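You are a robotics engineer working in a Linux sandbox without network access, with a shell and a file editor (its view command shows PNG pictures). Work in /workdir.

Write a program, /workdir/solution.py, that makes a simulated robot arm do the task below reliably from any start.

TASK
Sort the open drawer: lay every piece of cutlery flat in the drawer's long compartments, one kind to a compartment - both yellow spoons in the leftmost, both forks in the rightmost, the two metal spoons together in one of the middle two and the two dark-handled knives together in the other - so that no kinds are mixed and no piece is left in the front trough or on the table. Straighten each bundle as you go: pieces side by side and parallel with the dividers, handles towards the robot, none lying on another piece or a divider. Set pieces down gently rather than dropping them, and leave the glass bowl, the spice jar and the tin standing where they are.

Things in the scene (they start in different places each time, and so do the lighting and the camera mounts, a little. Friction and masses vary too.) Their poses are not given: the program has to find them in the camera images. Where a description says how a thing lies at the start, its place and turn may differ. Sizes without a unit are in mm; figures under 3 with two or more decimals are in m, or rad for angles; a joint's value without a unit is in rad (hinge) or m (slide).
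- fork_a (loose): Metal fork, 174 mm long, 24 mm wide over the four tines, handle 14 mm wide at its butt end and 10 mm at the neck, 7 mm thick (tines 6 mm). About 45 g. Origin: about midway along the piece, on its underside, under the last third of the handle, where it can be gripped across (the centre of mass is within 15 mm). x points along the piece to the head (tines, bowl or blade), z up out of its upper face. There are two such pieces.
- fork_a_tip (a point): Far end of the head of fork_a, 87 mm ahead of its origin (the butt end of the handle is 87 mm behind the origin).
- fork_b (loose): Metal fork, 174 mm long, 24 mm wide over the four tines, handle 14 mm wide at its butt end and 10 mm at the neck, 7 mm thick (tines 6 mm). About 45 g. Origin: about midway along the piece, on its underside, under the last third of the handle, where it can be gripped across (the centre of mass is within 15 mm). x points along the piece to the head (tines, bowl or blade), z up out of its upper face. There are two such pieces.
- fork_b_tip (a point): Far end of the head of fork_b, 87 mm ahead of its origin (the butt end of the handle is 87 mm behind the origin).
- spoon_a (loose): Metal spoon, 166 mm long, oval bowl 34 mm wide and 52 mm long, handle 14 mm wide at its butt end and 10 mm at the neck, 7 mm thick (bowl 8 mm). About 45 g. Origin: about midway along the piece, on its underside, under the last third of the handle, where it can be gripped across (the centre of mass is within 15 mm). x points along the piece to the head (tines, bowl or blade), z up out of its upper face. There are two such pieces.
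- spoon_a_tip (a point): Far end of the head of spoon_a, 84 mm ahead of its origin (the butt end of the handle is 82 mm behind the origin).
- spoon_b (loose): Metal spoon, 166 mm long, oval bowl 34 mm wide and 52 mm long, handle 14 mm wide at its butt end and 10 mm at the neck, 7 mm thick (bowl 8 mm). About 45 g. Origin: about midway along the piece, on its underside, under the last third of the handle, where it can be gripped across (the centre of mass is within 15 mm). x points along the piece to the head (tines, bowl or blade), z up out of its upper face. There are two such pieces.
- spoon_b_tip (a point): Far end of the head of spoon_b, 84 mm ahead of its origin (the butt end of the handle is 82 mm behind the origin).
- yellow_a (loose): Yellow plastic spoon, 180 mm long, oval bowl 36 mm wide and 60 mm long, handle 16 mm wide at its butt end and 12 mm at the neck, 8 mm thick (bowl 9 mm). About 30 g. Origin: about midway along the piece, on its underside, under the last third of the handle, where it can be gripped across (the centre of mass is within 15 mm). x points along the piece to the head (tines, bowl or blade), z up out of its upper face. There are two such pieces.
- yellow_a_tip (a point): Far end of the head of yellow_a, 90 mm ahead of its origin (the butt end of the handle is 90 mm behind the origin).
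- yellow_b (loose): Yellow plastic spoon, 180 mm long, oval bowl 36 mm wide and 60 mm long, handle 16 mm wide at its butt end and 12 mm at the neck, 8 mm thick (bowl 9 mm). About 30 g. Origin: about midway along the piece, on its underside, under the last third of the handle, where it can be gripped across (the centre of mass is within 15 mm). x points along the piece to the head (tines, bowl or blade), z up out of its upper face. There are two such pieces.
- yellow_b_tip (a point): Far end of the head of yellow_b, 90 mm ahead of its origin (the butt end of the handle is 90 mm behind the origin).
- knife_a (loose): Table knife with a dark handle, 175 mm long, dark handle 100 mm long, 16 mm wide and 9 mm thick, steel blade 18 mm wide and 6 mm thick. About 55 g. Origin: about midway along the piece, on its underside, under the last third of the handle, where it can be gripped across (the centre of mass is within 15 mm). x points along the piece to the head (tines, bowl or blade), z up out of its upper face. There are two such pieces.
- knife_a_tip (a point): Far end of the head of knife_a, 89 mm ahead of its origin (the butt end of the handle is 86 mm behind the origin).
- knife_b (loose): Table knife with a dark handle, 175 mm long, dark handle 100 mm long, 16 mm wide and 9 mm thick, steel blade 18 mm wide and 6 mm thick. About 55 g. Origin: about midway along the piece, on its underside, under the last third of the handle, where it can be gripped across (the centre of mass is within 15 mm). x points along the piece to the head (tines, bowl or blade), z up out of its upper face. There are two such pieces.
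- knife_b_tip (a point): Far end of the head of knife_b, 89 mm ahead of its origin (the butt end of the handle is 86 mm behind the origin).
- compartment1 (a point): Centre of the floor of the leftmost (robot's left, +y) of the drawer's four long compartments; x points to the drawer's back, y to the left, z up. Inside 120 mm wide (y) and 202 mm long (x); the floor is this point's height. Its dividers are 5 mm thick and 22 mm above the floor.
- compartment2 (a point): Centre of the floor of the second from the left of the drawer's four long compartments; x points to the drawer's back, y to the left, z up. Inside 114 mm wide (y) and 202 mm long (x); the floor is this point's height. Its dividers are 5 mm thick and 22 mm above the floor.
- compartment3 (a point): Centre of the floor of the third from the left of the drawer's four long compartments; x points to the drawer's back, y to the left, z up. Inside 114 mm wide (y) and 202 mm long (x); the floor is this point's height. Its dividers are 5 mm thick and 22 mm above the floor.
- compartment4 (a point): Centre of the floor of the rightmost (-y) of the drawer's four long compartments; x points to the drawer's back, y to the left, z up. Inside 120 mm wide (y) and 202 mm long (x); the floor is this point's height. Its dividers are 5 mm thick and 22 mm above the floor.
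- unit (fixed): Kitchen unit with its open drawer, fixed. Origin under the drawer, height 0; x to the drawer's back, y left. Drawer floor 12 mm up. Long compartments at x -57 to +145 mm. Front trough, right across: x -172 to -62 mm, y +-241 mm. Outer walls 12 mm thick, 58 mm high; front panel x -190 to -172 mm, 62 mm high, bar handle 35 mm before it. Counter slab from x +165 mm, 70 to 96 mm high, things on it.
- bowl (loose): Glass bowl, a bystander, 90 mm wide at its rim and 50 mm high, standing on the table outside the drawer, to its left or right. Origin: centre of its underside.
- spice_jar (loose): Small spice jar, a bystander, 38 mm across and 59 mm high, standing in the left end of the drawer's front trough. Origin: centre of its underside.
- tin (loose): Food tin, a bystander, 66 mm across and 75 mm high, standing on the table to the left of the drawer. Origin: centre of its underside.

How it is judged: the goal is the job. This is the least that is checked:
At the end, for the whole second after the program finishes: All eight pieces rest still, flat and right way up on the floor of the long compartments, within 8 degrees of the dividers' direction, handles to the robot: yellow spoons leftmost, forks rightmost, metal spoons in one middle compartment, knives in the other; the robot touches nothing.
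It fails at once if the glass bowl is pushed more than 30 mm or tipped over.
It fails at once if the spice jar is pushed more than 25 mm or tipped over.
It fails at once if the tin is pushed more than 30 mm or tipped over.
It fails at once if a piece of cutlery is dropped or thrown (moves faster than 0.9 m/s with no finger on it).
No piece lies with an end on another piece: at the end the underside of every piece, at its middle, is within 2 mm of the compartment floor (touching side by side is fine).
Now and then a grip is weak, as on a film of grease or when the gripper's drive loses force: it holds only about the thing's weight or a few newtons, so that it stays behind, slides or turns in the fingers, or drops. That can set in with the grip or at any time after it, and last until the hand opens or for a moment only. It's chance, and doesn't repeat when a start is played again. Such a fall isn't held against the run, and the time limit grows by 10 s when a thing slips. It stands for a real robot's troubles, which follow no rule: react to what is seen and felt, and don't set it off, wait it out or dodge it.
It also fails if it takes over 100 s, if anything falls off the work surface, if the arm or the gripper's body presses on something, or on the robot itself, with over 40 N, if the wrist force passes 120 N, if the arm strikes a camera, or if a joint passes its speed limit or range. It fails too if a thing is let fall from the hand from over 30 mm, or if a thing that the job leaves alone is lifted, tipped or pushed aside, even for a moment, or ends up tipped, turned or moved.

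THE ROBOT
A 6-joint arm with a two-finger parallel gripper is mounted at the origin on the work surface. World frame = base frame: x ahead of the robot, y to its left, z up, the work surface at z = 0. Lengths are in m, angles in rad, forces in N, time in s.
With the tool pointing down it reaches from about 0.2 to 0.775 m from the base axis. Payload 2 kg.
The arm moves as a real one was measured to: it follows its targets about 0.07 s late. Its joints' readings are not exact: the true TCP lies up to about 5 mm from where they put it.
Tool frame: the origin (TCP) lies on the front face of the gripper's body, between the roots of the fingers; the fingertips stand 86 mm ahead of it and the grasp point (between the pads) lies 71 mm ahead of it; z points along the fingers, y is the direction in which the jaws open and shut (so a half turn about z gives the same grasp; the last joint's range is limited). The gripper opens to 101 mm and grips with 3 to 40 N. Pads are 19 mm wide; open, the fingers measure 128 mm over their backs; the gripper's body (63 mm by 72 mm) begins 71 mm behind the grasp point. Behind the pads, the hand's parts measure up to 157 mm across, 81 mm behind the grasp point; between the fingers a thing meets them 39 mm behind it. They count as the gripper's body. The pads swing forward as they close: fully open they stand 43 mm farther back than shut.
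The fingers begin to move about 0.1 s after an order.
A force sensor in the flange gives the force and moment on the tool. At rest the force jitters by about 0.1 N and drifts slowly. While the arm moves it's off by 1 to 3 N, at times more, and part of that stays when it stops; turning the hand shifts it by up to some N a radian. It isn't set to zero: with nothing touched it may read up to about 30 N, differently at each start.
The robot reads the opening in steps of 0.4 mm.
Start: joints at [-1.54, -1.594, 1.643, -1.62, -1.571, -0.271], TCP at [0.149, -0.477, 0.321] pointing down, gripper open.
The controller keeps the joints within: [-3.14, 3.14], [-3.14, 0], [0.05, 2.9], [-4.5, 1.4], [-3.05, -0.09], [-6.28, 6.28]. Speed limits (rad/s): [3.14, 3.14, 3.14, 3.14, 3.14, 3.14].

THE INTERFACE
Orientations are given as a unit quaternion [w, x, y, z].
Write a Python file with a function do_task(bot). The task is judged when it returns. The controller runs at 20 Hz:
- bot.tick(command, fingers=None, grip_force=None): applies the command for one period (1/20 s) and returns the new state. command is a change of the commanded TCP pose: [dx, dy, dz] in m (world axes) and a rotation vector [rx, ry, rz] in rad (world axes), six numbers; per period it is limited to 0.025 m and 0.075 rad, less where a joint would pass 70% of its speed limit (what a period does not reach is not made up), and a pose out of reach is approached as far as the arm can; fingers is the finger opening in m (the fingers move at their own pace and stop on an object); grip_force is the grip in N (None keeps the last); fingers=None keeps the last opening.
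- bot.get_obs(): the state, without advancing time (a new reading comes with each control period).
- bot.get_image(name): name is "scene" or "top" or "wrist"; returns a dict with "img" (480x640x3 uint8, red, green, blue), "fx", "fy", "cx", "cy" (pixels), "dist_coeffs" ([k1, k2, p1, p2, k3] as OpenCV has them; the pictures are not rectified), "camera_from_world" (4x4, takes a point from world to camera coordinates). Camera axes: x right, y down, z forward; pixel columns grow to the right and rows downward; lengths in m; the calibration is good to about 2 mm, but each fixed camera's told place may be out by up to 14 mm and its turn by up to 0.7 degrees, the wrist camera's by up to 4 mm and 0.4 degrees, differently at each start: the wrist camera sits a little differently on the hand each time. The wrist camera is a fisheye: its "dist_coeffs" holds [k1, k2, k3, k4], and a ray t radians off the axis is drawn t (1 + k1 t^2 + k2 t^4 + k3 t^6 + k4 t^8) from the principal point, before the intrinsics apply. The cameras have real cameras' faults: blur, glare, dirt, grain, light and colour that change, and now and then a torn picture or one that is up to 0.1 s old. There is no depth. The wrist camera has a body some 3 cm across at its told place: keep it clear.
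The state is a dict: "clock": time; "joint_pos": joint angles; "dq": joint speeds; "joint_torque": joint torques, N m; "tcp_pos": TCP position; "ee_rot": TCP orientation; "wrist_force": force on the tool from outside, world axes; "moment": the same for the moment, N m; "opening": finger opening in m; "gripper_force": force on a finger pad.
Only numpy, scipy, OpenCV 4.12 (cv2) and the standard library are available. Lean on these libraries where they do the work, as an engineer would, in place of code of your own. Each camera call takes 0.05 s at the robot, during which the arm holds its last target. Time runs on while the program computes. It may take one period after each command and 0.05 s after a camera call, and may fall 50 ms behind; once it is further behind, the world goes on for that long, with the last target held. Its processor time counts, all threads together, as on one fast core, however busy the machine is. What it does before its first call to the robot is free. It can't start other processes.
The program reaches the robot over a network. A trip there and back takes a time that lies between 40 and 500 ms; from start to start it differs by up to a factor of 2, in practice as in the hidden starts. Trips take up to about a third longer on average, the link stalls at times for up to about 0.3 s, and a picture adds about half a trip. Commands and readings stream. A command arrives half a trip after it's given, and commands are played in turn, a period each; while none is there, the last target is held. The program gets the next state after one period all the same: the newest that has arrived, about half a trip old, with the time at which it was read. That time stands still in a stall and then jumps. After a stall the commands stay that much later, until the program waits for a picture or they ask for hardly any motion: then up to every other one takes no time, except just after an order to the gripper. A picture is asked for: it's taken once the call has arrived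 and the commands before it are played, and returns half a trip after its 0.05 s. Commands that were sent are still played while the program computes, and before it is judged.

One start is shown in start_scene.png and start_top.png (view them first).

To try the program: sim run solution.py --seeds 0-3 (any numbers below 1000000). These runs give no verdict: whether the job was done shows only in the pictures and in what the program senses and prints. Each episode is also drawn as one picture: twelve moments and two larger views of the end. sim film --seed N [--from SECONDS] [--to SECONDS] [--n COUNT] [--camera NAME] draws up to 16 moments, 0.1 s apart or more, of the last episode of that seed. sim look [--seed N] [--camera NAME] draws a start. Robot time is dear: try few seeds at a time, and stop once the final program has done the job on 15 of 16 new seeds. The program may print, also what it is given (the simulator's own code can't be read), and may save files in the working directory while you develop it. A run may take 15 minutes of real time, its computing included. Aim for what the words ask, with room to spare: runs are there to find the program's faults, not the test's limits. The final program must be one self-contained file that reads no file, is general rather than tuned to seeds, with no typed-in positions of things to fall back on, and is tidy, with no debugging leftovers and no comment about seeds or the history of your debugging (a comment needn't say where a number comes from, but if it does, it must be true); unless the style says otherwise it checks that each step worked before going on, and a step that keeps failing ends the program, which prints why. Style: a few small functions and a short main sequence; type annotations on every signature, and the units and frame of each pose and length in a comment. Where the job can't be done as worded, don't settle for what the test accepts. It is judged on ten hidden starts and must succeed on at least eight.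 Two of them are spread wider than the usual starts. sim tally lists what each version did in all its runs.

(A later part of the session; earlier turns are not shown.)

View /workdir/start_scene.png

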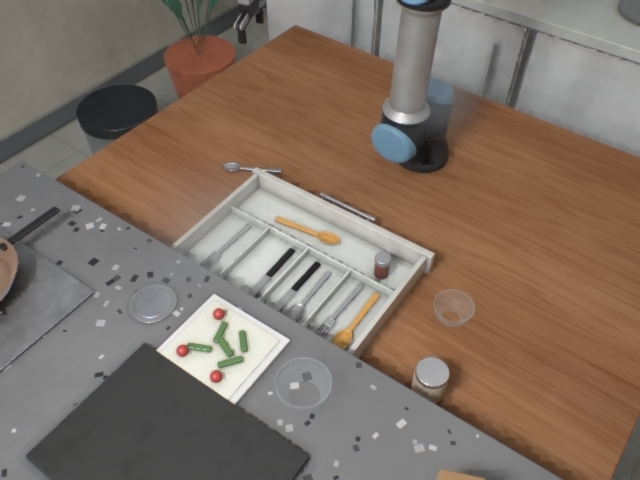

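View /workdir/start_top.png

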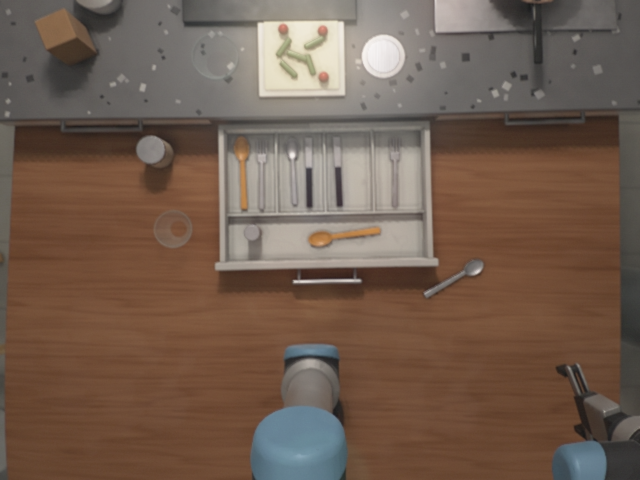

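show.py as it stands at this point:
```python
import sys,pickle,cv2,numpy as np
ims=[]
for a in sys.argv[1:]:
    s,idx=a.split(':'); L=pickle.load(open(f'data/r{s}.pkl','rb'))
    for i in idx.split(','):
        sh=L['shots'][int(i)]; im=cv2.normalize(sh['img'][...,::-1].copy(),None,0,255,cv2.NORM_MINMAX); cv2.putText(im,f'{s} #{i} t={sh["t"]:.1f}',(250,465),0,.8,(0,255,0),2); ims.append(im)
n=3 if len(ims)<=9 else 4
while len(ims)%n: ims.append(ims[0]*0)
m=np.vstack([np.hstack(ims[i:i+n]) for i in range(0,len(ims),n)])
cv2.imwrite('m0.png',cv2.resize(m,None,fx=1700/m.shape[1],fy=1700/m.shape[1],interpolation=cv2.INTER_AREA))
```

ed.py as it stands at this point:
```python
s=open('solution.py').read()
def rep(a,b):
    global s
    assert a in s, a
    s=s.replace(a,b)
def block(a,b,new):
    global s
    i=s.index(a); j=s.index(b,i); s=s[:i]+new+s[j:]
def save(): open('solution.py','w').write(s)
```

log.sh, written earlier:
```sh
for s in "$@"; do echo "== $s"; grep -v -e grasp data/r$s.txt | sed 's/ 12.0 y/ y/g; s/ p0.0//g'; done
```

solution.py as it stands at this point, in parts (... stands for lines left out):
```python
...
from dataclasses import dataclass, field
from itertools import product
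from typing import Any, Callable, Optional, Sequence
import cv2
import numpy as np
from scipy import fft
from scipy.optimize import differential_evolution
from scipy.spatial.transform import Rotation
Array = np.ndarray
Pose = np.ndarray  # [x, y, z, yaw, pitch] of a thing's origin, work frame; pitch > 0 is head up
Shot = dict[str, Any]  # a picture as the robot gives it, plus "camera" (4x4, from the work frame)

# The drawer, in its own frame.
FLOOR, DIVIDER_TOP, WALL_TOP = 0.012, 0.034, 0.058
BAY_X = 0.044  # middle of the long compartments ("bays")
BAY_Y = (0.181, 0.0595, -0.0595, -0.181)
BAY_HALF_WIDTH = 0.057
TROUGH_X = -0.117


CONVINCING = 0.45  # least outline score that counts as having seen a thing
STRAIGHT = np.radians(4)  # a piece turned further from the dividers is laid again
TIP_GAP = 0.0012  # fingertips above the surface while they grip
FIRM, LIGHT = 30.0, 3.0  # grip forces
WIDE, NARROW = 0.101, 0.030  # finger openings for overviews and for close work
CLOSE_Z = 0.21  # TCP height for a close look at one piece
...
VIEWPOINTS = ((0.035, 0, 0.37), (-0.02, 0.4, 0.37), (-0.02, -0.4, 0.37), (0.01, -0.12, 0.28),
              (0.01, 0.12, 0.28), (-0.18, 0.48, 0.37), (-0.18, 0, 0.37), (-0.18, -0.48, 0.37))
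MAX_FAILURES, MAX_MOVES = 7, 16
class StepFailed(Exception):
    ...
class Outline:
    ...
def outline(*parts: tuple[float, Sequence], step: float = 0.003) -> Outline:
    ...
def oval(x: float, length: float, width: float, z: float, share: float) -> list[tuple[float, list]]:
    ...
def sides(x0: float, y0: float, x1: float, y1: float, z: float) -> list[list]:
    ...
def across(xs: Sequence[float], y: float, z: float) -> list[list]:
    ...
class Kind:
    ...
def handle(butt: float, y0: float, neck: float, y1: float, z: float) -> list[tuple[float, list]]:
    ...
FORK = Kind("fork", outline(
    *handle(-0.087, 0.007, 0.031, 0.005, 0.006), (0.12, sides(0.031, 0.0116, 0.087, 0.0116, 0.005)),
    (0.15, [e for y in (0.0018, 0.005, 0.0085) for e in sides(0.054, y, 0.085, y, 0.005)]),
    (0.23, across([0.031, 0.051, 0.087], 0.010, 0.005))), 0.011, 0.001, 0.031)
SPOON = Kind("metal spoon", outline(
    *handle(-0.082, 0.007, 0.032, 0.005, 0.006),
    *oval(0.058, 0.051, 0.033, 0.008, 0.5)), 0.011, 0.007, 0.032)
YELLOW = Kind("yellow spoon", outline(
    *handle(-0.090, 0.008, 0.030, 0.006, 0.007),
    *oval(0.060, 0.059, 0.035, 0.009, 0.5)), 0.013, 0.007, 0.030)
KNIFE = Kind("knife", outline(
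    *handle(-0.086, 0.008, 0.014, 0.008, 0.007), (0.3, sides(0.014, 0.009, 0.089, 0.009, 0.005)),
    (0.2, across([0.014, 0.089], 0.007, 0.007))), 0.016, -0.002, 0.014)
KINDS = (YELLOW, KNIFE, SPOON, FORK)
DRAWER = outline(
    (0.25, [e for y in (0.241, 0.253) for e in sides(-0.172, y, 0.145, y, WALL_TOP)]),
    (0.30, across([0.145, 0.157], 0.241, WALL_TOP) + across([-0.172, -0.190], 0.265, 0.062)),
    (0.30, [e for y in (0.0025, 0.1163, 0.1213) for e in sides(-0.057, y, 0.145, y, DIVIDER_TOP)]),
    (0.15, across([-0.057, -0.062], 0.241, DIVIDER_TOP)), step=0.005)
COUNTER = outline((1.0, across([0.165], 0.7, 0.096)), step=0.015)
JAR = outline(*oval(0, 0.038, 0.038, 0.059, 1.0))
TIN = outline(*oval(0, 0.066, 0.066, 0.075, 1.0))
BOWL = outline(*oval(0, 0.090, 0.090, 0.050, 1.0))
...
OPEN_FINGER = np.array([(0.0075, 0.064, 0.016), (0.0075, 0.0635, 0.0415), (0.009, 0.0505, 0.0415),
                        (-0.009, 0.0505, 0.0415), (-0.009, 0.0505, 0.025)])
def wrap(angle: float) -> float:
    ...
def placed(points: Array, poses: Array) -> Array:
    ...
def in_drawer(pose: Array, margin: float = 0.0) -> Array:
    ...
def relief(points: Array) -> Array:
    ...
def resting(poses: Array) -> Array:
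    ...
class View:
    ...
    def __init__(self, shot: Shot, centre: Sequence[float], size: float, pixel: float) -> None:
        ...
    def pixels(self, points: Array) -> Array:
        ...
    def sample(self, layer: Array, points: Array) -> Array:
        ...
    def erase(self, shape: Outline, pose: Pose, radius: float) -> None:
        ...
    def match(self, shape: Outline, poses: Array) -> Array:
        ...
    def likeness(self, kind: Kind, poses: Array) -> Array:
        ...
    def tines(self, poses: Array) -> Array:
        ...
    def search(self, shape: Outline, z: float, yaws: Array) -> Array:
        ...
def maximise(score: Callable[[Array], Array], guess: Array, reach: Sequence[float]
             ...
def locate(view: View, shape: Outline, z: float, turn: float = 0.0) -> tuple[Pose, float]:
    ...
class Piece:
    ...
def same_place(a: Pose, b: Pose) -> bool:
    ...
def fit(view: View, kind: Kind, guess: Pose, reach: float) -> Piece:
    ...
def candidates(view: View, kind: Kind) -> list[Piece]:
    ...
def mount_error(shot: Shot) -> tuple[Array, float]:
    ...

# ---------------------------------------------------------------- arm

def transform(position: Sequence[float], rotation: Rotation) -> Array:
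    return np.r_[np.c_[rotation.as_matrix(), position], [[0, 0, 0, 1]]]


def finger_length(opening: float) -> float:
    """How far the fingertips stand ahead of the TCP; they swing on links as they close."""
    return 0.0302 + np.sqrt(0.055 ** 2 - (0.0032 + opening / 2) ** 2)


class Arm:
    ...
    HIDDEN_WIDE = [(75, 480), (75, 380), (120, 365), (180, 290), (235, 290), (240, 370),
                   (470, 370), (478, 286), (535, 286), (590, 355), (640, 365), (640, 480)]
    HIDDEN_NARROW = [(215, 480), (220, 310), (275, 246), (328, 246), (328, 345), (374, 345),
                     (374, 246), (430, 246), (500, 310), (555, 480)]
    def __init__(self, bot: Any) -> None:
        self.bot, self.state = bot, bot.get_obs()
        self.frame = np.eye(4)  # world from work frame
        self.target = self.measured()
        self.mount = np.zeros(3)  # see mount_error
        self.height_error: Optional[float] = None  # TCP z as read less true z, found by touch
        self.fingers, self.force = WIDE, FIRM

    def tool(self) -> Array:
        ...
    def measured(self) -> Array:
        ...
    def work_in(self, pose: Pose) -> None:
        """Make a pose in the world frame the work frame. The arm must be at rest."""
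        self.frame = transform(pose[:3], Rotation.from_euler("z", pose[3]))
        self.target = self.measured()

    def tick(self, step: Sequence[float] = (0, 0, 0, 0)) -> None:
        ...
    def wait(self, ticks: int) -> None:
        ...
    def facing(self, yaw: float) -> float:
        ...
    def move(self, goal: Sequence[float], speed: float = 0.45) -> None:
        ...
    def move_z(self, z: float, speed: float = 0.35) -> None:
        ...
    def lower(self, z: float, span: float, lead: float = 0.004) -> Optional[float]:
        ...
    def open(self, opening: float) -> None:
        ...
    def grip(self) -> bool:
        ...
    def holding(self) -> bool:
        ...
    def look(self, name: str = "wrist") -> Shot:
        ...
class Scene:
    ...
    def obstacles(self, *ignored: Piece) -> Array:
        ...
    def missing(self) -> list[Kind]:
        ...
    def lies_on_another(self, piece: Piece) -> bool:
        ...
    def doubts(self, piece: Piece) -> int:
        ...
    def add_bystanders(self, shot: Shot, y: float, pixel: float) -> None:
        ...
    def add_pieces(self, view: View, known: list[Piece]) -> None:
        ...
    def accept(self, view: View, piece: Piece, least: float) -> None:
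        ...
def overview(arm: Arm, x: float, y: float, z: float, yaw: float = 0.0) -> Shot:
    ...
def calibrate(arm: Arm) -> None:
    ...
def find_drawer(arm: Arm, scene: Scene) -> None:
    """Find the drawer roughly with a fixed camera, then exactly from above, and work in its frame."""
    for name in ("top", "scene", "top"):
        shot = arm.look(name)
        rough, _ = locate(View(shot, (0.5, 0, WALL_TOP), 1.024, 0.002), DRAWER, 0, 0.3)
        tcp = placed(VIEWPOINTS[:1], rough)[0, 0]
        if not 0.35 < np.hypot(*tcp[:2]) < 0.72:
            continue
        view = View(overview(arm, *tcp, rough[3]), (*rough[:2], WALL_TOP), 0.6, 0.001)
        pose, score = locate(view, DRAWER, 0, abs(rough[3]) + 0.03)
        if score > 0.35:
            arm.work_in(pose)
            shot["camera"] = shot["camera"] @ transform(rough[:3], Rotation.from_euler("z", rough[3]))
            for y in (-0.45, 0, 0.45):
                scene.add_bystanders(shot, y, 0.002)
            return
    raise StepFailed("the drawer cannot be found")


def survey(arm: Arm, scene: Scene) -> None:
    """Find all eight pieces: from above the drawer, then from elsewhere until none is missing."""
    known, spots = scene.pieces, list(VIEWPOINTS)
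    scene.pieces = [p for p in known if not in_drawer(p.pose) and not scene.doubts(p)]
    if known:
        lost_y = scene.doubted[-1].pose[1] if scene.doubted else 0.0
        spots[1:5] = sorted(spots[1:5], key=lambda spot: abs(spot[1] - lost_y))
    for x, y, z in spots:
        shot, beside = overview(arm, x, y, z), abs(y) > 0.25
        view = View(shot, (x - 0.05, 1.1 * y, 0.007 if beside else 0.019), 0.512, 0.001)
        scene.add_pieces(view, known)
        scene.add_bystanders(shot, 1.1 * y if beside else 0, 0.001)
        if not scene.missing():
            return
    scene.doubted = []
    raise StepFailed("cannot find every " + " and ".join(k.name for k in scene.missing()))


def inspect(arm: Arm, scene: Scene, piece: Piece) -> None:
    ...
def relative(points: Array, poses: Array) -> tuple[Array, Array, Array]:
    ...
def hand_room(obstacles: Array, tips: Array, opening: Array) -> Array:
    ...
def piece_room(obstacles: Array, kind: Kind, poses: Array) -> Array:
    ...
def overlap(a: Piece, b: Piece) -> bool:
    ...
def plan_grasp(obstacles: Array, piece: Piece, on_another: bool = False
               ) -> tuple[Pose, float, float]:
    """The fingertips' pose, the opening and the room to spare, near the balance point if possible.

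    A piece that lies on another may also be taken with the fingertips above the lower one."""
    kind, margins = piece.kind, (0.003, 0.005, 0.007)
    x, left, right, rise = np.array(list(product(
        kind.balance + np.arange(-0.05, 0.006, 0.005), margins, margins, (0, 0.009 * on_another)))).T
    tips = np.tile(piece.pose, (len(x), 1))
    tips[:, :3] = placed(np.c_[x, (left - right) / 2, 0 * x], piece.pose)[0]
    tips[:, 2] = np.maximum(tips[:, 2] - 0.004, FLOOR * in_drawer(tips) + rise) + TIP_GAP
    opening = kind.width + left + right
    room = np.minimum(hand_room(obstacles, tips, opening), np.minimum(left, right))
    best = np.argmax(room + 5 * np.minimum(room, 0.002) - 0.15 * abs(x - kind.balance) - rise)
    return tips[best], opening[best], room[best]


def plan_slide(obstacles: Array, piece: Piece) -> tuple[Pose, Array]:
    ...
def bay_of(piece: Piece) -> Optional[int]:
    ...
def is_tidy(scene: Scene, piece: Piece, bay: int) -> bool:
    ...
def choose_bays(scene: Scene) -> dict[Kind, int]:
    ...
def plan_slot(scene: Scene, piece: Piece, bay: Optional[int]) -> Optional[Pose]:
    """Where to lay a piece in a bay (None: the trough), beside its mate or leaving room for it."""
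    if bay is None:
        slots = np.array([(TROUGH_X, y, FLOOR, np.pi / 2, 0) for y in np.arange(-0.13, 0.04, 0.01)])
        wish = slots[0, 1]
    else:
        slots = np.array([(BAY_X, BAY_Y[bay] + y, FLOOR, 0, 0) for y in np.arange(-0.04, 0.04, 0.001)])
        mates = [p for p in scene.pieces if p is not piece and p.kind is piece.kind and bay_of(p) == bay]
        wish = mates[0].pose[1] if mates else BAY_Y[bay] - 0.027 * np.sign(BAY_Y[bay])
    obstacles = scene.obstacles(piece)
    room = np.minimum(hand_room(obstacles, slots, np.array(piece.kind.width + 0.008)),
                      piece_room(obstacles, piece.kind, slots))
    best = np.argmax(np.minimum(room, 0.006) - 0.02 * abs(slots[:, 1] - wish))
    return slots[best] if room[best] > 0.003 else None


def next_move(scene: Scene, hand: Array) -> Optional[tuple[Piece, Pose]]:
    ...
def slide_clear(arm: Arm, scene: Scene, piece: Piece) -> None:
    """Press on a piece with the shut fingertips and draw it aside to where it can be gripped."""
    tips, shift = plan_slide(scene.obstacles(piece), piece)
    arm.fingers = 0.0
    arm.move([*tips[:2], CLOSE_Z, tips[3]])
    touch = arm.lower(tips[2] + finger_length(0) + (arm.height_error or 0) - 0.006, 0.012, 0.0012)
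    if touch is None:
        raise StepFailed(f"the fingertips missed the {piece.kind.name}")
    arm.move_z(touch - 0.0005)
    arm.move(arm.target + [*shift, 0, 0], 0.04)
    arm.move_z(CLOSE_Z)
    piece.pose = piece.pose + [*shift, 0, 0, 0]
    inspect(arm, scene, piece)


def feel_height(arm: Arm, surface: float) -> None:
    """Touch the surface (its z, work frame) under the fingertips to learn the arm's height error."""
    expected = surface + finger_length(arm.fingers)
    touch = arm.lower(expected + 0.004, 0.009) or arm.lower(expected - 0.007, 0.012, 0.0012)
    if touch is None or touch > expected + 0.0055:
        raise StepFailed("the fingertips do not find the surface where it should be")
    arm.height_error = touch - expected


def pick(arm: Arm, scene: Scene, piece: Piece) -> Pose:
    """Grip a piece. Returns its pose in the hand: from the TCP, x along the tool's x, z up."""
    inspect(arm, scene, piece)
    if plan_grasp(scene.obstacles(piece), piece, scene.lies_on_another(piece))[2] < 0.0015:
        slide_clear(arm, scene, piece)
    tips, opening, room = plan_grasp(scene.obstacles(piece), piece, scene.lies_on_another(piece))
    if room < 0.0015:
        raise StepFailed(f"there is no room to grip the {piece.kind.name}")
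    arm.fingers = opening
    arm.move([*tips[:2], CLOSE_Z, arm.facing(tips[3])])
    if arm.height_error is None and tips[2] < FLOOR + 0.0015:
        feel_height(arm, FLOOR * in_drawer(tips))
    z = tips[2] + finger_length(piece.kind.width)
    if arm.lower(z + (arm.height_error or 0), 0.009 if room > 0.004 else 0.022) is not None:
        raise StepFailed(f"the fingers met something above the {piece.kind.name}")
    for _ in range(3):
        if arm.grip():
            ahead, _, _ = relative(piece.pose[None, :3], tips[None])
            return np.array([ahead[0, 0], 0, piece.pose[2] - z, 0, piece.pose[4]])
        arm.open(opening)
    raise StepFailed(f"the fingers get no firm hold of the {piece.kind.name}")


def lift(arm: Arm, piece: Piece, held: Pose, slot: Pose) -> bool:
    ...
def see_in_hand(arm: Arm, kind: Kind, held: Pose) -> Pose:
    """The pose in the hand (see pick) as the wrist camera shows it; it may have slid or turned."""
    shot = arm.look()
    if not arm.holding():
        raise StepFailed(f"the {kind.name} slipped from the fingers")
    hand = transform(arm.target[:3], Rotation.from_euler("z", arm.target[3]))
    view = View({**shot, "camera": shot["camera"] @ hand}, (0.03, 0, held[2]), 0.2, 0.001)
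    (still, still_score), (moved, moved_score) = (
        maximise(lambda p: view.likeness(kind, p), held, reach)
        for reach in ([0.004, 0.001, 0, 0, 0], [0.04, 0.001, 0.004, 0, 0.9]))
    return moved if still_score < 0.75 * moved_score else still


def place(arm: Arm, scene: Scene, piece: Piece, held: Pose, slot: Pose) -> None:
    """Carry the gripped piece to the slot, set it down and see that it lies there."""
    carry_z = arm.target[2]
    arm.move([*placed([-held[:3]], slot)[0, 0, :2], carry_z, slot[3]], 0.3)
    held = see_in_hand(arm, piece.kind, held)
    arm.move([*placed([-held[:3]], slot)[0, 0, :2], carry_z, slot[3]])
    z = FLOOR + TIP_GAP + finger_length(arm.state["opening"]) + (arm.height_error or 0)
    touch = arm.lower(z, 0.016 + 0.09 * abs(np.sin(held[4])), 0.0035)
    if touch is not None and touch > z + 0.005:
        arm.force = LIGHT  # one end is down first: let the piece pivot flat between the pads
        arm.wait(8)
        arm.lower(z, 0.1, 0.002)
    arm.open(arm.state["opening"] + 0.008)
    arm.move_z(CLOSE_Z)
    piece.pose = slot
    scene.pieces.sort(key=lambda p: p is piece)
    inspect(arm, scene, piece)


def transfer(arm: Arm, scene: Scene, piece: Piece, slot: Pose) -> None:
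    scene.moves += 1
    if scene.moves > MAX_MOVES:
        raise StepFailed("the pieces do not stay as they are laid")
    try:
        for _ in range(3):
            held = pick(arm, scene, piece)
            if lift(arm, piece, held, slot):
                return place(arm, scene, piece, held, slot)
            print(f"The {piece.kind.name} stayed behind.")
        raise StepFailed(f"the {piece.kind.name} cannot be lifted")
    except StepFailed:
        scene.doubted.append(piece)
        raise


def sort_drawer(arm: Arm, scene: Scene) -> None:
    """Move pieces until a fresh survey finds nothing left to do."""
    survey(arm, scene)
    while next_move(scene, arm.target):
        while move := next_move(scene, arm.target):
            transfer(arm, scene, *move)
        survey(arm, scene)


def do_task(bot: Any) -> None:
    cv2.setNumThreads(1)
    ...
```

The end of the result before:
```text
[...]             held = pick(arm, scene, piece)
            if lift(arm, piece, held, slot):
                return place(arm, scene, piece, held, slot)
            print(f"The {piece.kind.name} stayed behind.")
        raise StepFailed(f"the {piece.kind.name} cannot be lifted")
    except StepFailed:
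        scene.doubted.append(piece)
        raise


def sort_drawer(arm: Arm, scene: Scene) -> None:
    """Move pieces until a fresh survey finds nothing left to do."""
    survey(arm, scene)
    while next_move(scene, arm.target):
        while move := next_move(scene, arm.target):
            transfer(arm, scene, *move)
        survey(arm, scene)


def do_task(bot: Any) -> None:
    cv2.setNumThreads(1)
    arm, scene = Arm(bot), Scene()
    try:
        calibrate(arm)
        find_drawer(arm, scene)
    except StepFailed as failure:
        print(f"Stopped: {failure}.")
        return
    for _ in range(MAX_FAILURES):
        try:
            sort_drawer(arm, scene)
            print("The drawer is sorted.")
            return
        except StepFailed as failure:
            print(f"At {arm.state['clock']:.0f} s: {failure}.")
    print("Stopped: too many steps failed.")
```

```bash
cd /workdir; python3 show.py 14:7,9,10; bash log.sh 31 | grep -B3 -A2 contact | cut -c1-200; python3 -c "
import pickle,numpy as np
np.set_printoptions(precision=4,suppress=True,linewidth=160)
T=np.array(pickle.load(open('data/r31.pkl','rb'))['ticks']); F=np.linalg.norm(T[:,9:12]-np.median(T[:,9:12],0),axis=1); i=F.argmax(); print(T[i-6:i+8][:,[0,1,2,3,4,5,7,8,9,10,11,13]])"
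```

View /workdir/m0.png

```text
== 31
6.2 survey y(49.0 199.1 y2.7)0.85 y(-119.1 -7.3 y-85.2)0.64 k(44.9 41.2 y-1.4)0.79 k(45.1 79.6 y1.8)0.76 m(41.7 -36.8 y-2.6)0.69 f(46.8 155.7 y0.4)0.65 f(48.7 -194.3 y-159.3)0.56 m(-202.9 459.7 0.0 y-
8.0   inspect metal spoon (-203.7 460.6 0.0 y-72.4) 0.76 #5
11.1 contact 7.1 above goal
11.7   picked (-7.0 0.0 -85.7 y0.0) op 10.2 F 34.0 herr 0.1
15.1   inhand (-7.3 -0.1 -85.7 y0.0) 0.44 op 10.2 F 26.3 #6
[[ 11.1667  -0.2016   0.4539   0.083   -1.2629   0.0827   0.0251   5.4201 -21.4132 -11.3763  12.7196   1.4802]
 [ 11.2167  -0.2016   0.4539   0.083   -1.2629   0.0828   0.0251   1.4571 -19.2904  -9.225    4.7713   0.6576]
 [ 11.2667  -0.2016   0.4539   0.083   -1.2629   0.0829   0.0251   0.     -17.9604  -7.9391   1.8224   0.1546]
 [ 11.3167  -0.2016   0.4539   0.083   -1.2629   0.0831   0.0251   0.     -17.4832  -7.848    1.7628   0.1536]
 [ 11.3583  -0.2016   0.4539   0.083   -1.2629   0.0831   0.0229   0.2618 -17.4729  -7.8993   2.1291   0.2029]
 [ 11.4167  -0.2016   0.4539   0.083   -1.2629   0.0836   0.0169  19.5065 -34.5144 -20.6143  44.1617   7.6093]
 [ 11.4667  -0.2016   0.4539   0.083   -1.2629   0.084    0.0124  24.4389 -46.0107 -25.3791  48.4391   9.4586]
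 [ 11.5167  -0.2016   0.4539   0.083   -1.2629   0.0843   0.0102  33.4058 -33.4615 -18.3263  32.3751   5.5409]
 [ 11.5667  -0.2016   0.4539   0.083   -1.2629   0.0843   0.0102  34.0481 -33.3426 -18.1435  33.8036   5.5471]
 [ 11.6167  -0.2016   0.4539   0.083   -1.2629   0.0843   0.0102  33.9891 -33.4586 -18.0657  33.7172   5.549 ]
 [ 11.6667  -0.2016   0.4539   0.083   -1.2629   0.0843   0.0102  33.9863 -33.4008 -18.2384  33.6559   5.5443]
 [ 11.7167  -0.2016   0.4539   0.0849  -1.2629   0.0843   0.0102  33.9852 -33.5122 -18.1156  33.4841   5.5535]
 [ 11.7667  -0.2016   0.4539   0.0888  -1.2629   0.0843   0.0102  33.9844 -33.3959 -18.2191  33.4808   5.5408]
 [ 11.8167  -0.2016   0.4539   0.0946  -1.2629   0.0843   0.0102  32.5336 -32.2909 -17.1687  29.5079   5.136 ]]
```

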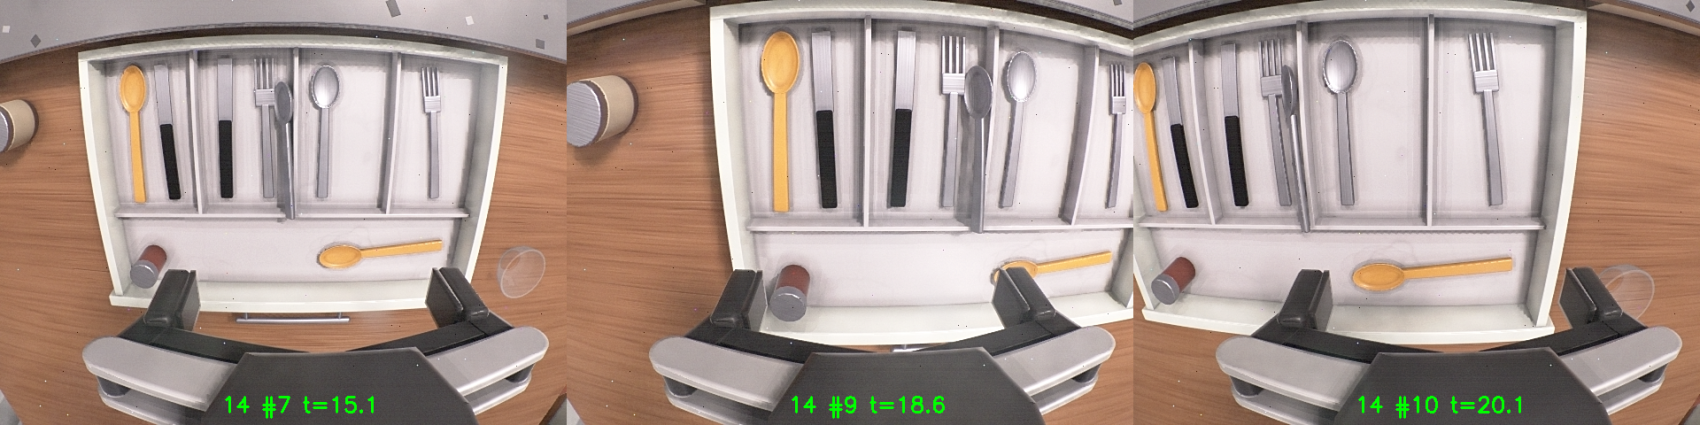

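```bash
cd /workdir; python3 - <<'E'
from ed import *
rep('''    scene.doubted = []
    raise StepFailed("cannot find every " + " and ".join(k.name for k in scene.missing()))
''','''    scene.doubted = []
''')
block("def pick(","def lift(",'''def approach(arm: Arm, scene: Scene, piece: Piece) -> tuple[Pose, float]:
    """Hover over a piece, freeing it if need be. Returns the fingertips' goal and the opening."""
    inspect(arm, scene, piece)
    for slides_left in (2, 1, 0):
        tips, opening, room = plan_grasp(scene.obstacles(piece), piece,
                                         scene.lies_on_another(piece))
        if room > 0.0015:
            arm.fingers = opening
            arm.move([*tips[:2], CLOSE_Z, arm.facing(tips[3])])
            return tips, opening
        if slides_left:
            slide_clear(arm, scene, piece)
    raise StepFailed(f"there is no room to grip the {piece.kind.name}")


def pick(arm: Arm, scene: Scene, piece: Piece) -> Pose:
    """Grip a piece. Returns its pose in the hand: from the TCP, x along the tool's x, z up."""
    tips, opening = approach(arm, scene, piece)
    if not arm.has_touched and tips[2] < FLOOR + 0.0015:
        feel_height(arm, FLOOR * in_drawer(tips))
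    z = tips[2] + finger_length(piece.kind.width)
    tight = hand_room(scene.obstacles(piece), tips[None], np.array(opening))[0] < 0.004
    span = 0.04 if scene.missing() else 0.022 if tight else 0.009
    if arm.lower(z + arm.height_error, span) is not None:
        raise StepFailed(f"the fingers met something above the {piece.kind.name}")
    arm.move_z(z + arm.height_error)
    for _ in range(3):
        if arm.grip():
            ahead, _, _ = relative(piece.pose[None, :3], tips[None])
            return np.array([ahead[0, 0], 0, piece.pose[2] - z, 0, piece.pose[4]])
        print(f"No firm hold of the {piece.kind.name}; gripping again.")
        arm.open(opening)
    raise StepFailed(f"the fingers get no firm hold of the {piece.kind.name}")


''')
rep("(arm.height_error or 0)","arm.height_error")
rep("self.height_error: Optional[float] = None  # TCP z as read less true z, found by touch","self.height_error, self.has_touched = 0.0, False  # TCP z as read less true z, by touch")
rep("arm.height_error = touch - expected","arm.height_error, arm.has_touched = touch - expected, True")
rep('''def transfer(arm: Arm, scene: Scene, piece: Piece, slot: Pose) -> None:
''','''def transfer(arm: Arm, scene: Scene, piece: Piece, slot: Pose) -> None:
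    """Move one piece to the slot."""
''')
rep('''        survey(arm, scene)


def do_task''','''        survey(arm, scene)
    if scene.missing():
        raise StepFailed("cannot find every " + " and ".join(k.name for k in scene.missing()))


def do_task''')
rep("Find the drawer roughly with a fixed camera, then exactly from above, and work in its frame.","Find the drawer roughly with a fixed camera, then exactly from above; work in its frame.")
rep('''shot["camera"] @ transform(rough[:3], Rotation.from_euler("z", rough[3]))''','''shot["camera"] @ level_frame(rough)''')
rep('''transform(pose[:3], Rotation.from_euler("z", pose[3]))''','level_frame(pose)')
rep('''transform(arm.target[:3], Rotation.from_euler("z", arm.target[3]))''','level_frame(arm.target)')
rep("def finger_length",'''def level_frame(pose: Array) -> Array:
    """The 4x4 transform out of a frame at [x, y, z, yaw]."""
    return transform(pose[:3], Rotation.from_euler("z", pose[3]))


def finger_length''')
rep("""    x, left, right, rise = np.array(list(product(
        kind.balance + np.arange(-0.05, 0.006, 0.005), margins, margins, (0, 0.009 * on_another)))).T
""","""    along, rises = kind.balance + np.arange(-0.05, 0.006, 0.005), {0, 0.009 * on_another}
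    x, left, right, rise = np.array(list(product(along, margins, margins, rises))).T
""")
rep("""        slots = np.array([(BAY_X, BAY_Y[bay] + y, FLOOR, 0, 0) for y in np.arange(-0.04, 0.04, 0.001)])
        mates = [p for p in scene.pieces if p is not piece and p.kind is piece.kind and bay_of(p) == bay]
""","""        slots = np.array([(BAY_X, BAY_Y[bay] + y, FLOOR, 0, 0)
                          for y in np.arange(-0.04, 0.04, 0.001)])
        mates = [p for p in scene.pieces
                 if p is not piece and p.kind is piece.kind and bay_of(p) == bay]
""")
rep("Touch the surface (its z, work frame) under the fingertips to learn the arm's height error.","Touch the surface below (given by its z, work frame) to learn the arm's height error.")
rep("BAY_HALF_WIDTH = 0.057\n","")
rep("TROUGH_X = -0.117\n\n\n","TROUGH_X = -0.117\n\n")
rep("    if touch is not None and touch > z + 0.005:\n","    if touch is not None and touch > z + 0.005:\n        print(f\"The {piece.kind.name} touched down early; easing the grip.\")\n")
save()
E
awk 'length>100' solution.py; python3 -m pyflakes solution.py 2>/dev/null; wc -l solution.py
cat > ends.py <<'E'
import sys,glob,cv2,numpy as np,os
ims=[]
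for s in sys.argv[1:]:
    f=max(glob.glob(f'pics/film_*_{s}.png'),key=os.path.getmtime); im=cv2.imread(f)[735:1035,:600]; im=cv2.resize(im,None,fx=1.5,fy=1.5,interpolation=cv2.INTER_CUBIC); cv2.putText(im,s,(10,30),0,1,(0,255,0),2); ims.append(im)
if len(ims)%2: ims.append(ims[0]*0)
cv2.imwrite('m0.png',np.vstack([np.hstack(ims[i:i+2]) for i in range(0,len(ims),2)]))
E
sim run solution.py --seeds 100-105 | grep -v -e drawn -e printed | sed 's/(forces smoothed.*limit)//'; python3 ends.py 100 101 102 103 104 105
```

View /workdir/m0.png

```text
874 solution.py
seed 100: ran (52.77 s, 3.02 s of it while the program computed)
  peaks : {'wrist_N': 16.12, 'joint_speed': 0.59}
    The drawer is sorted.
seed 101: ran (62.7 s, 3.46 s of it while the program computed)
  peaks : {'wrist_N': 18.35, 'joint_speed': 0.53}
    The drawer is sorted.
seed 102: ran (63.37 s, 3.37 s of it while the program computed)
  peaks : {'wrist_N': 27.57, 'joint_speed': 0.57}
    The metal spoon stayed behind.
    The drawer is sorted.
seed 103: ran (59.95 s, 3.11 s of it while the program computed)
  peaks : {'wrist_N': 15.63, 'joint_speed': 0.6}
    The fork stayed behind.
    No firm hold of the yellow spoon; gripping again.
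    The drawer is sorted.
seed 104: ran (48.75 s, 3.21 s of it while the program computed)
  peaks : {'wrist_N': 17.39, 'joint_speed': 0.52}
    The drawer is sorted.
seed 105: ran (49.78 s, 2.82 s of it while the program computed)
  peaks : {'wrist_N': 17.74, 'joint_speed': 0.57}
    The drawer is sorted.
6 run
```

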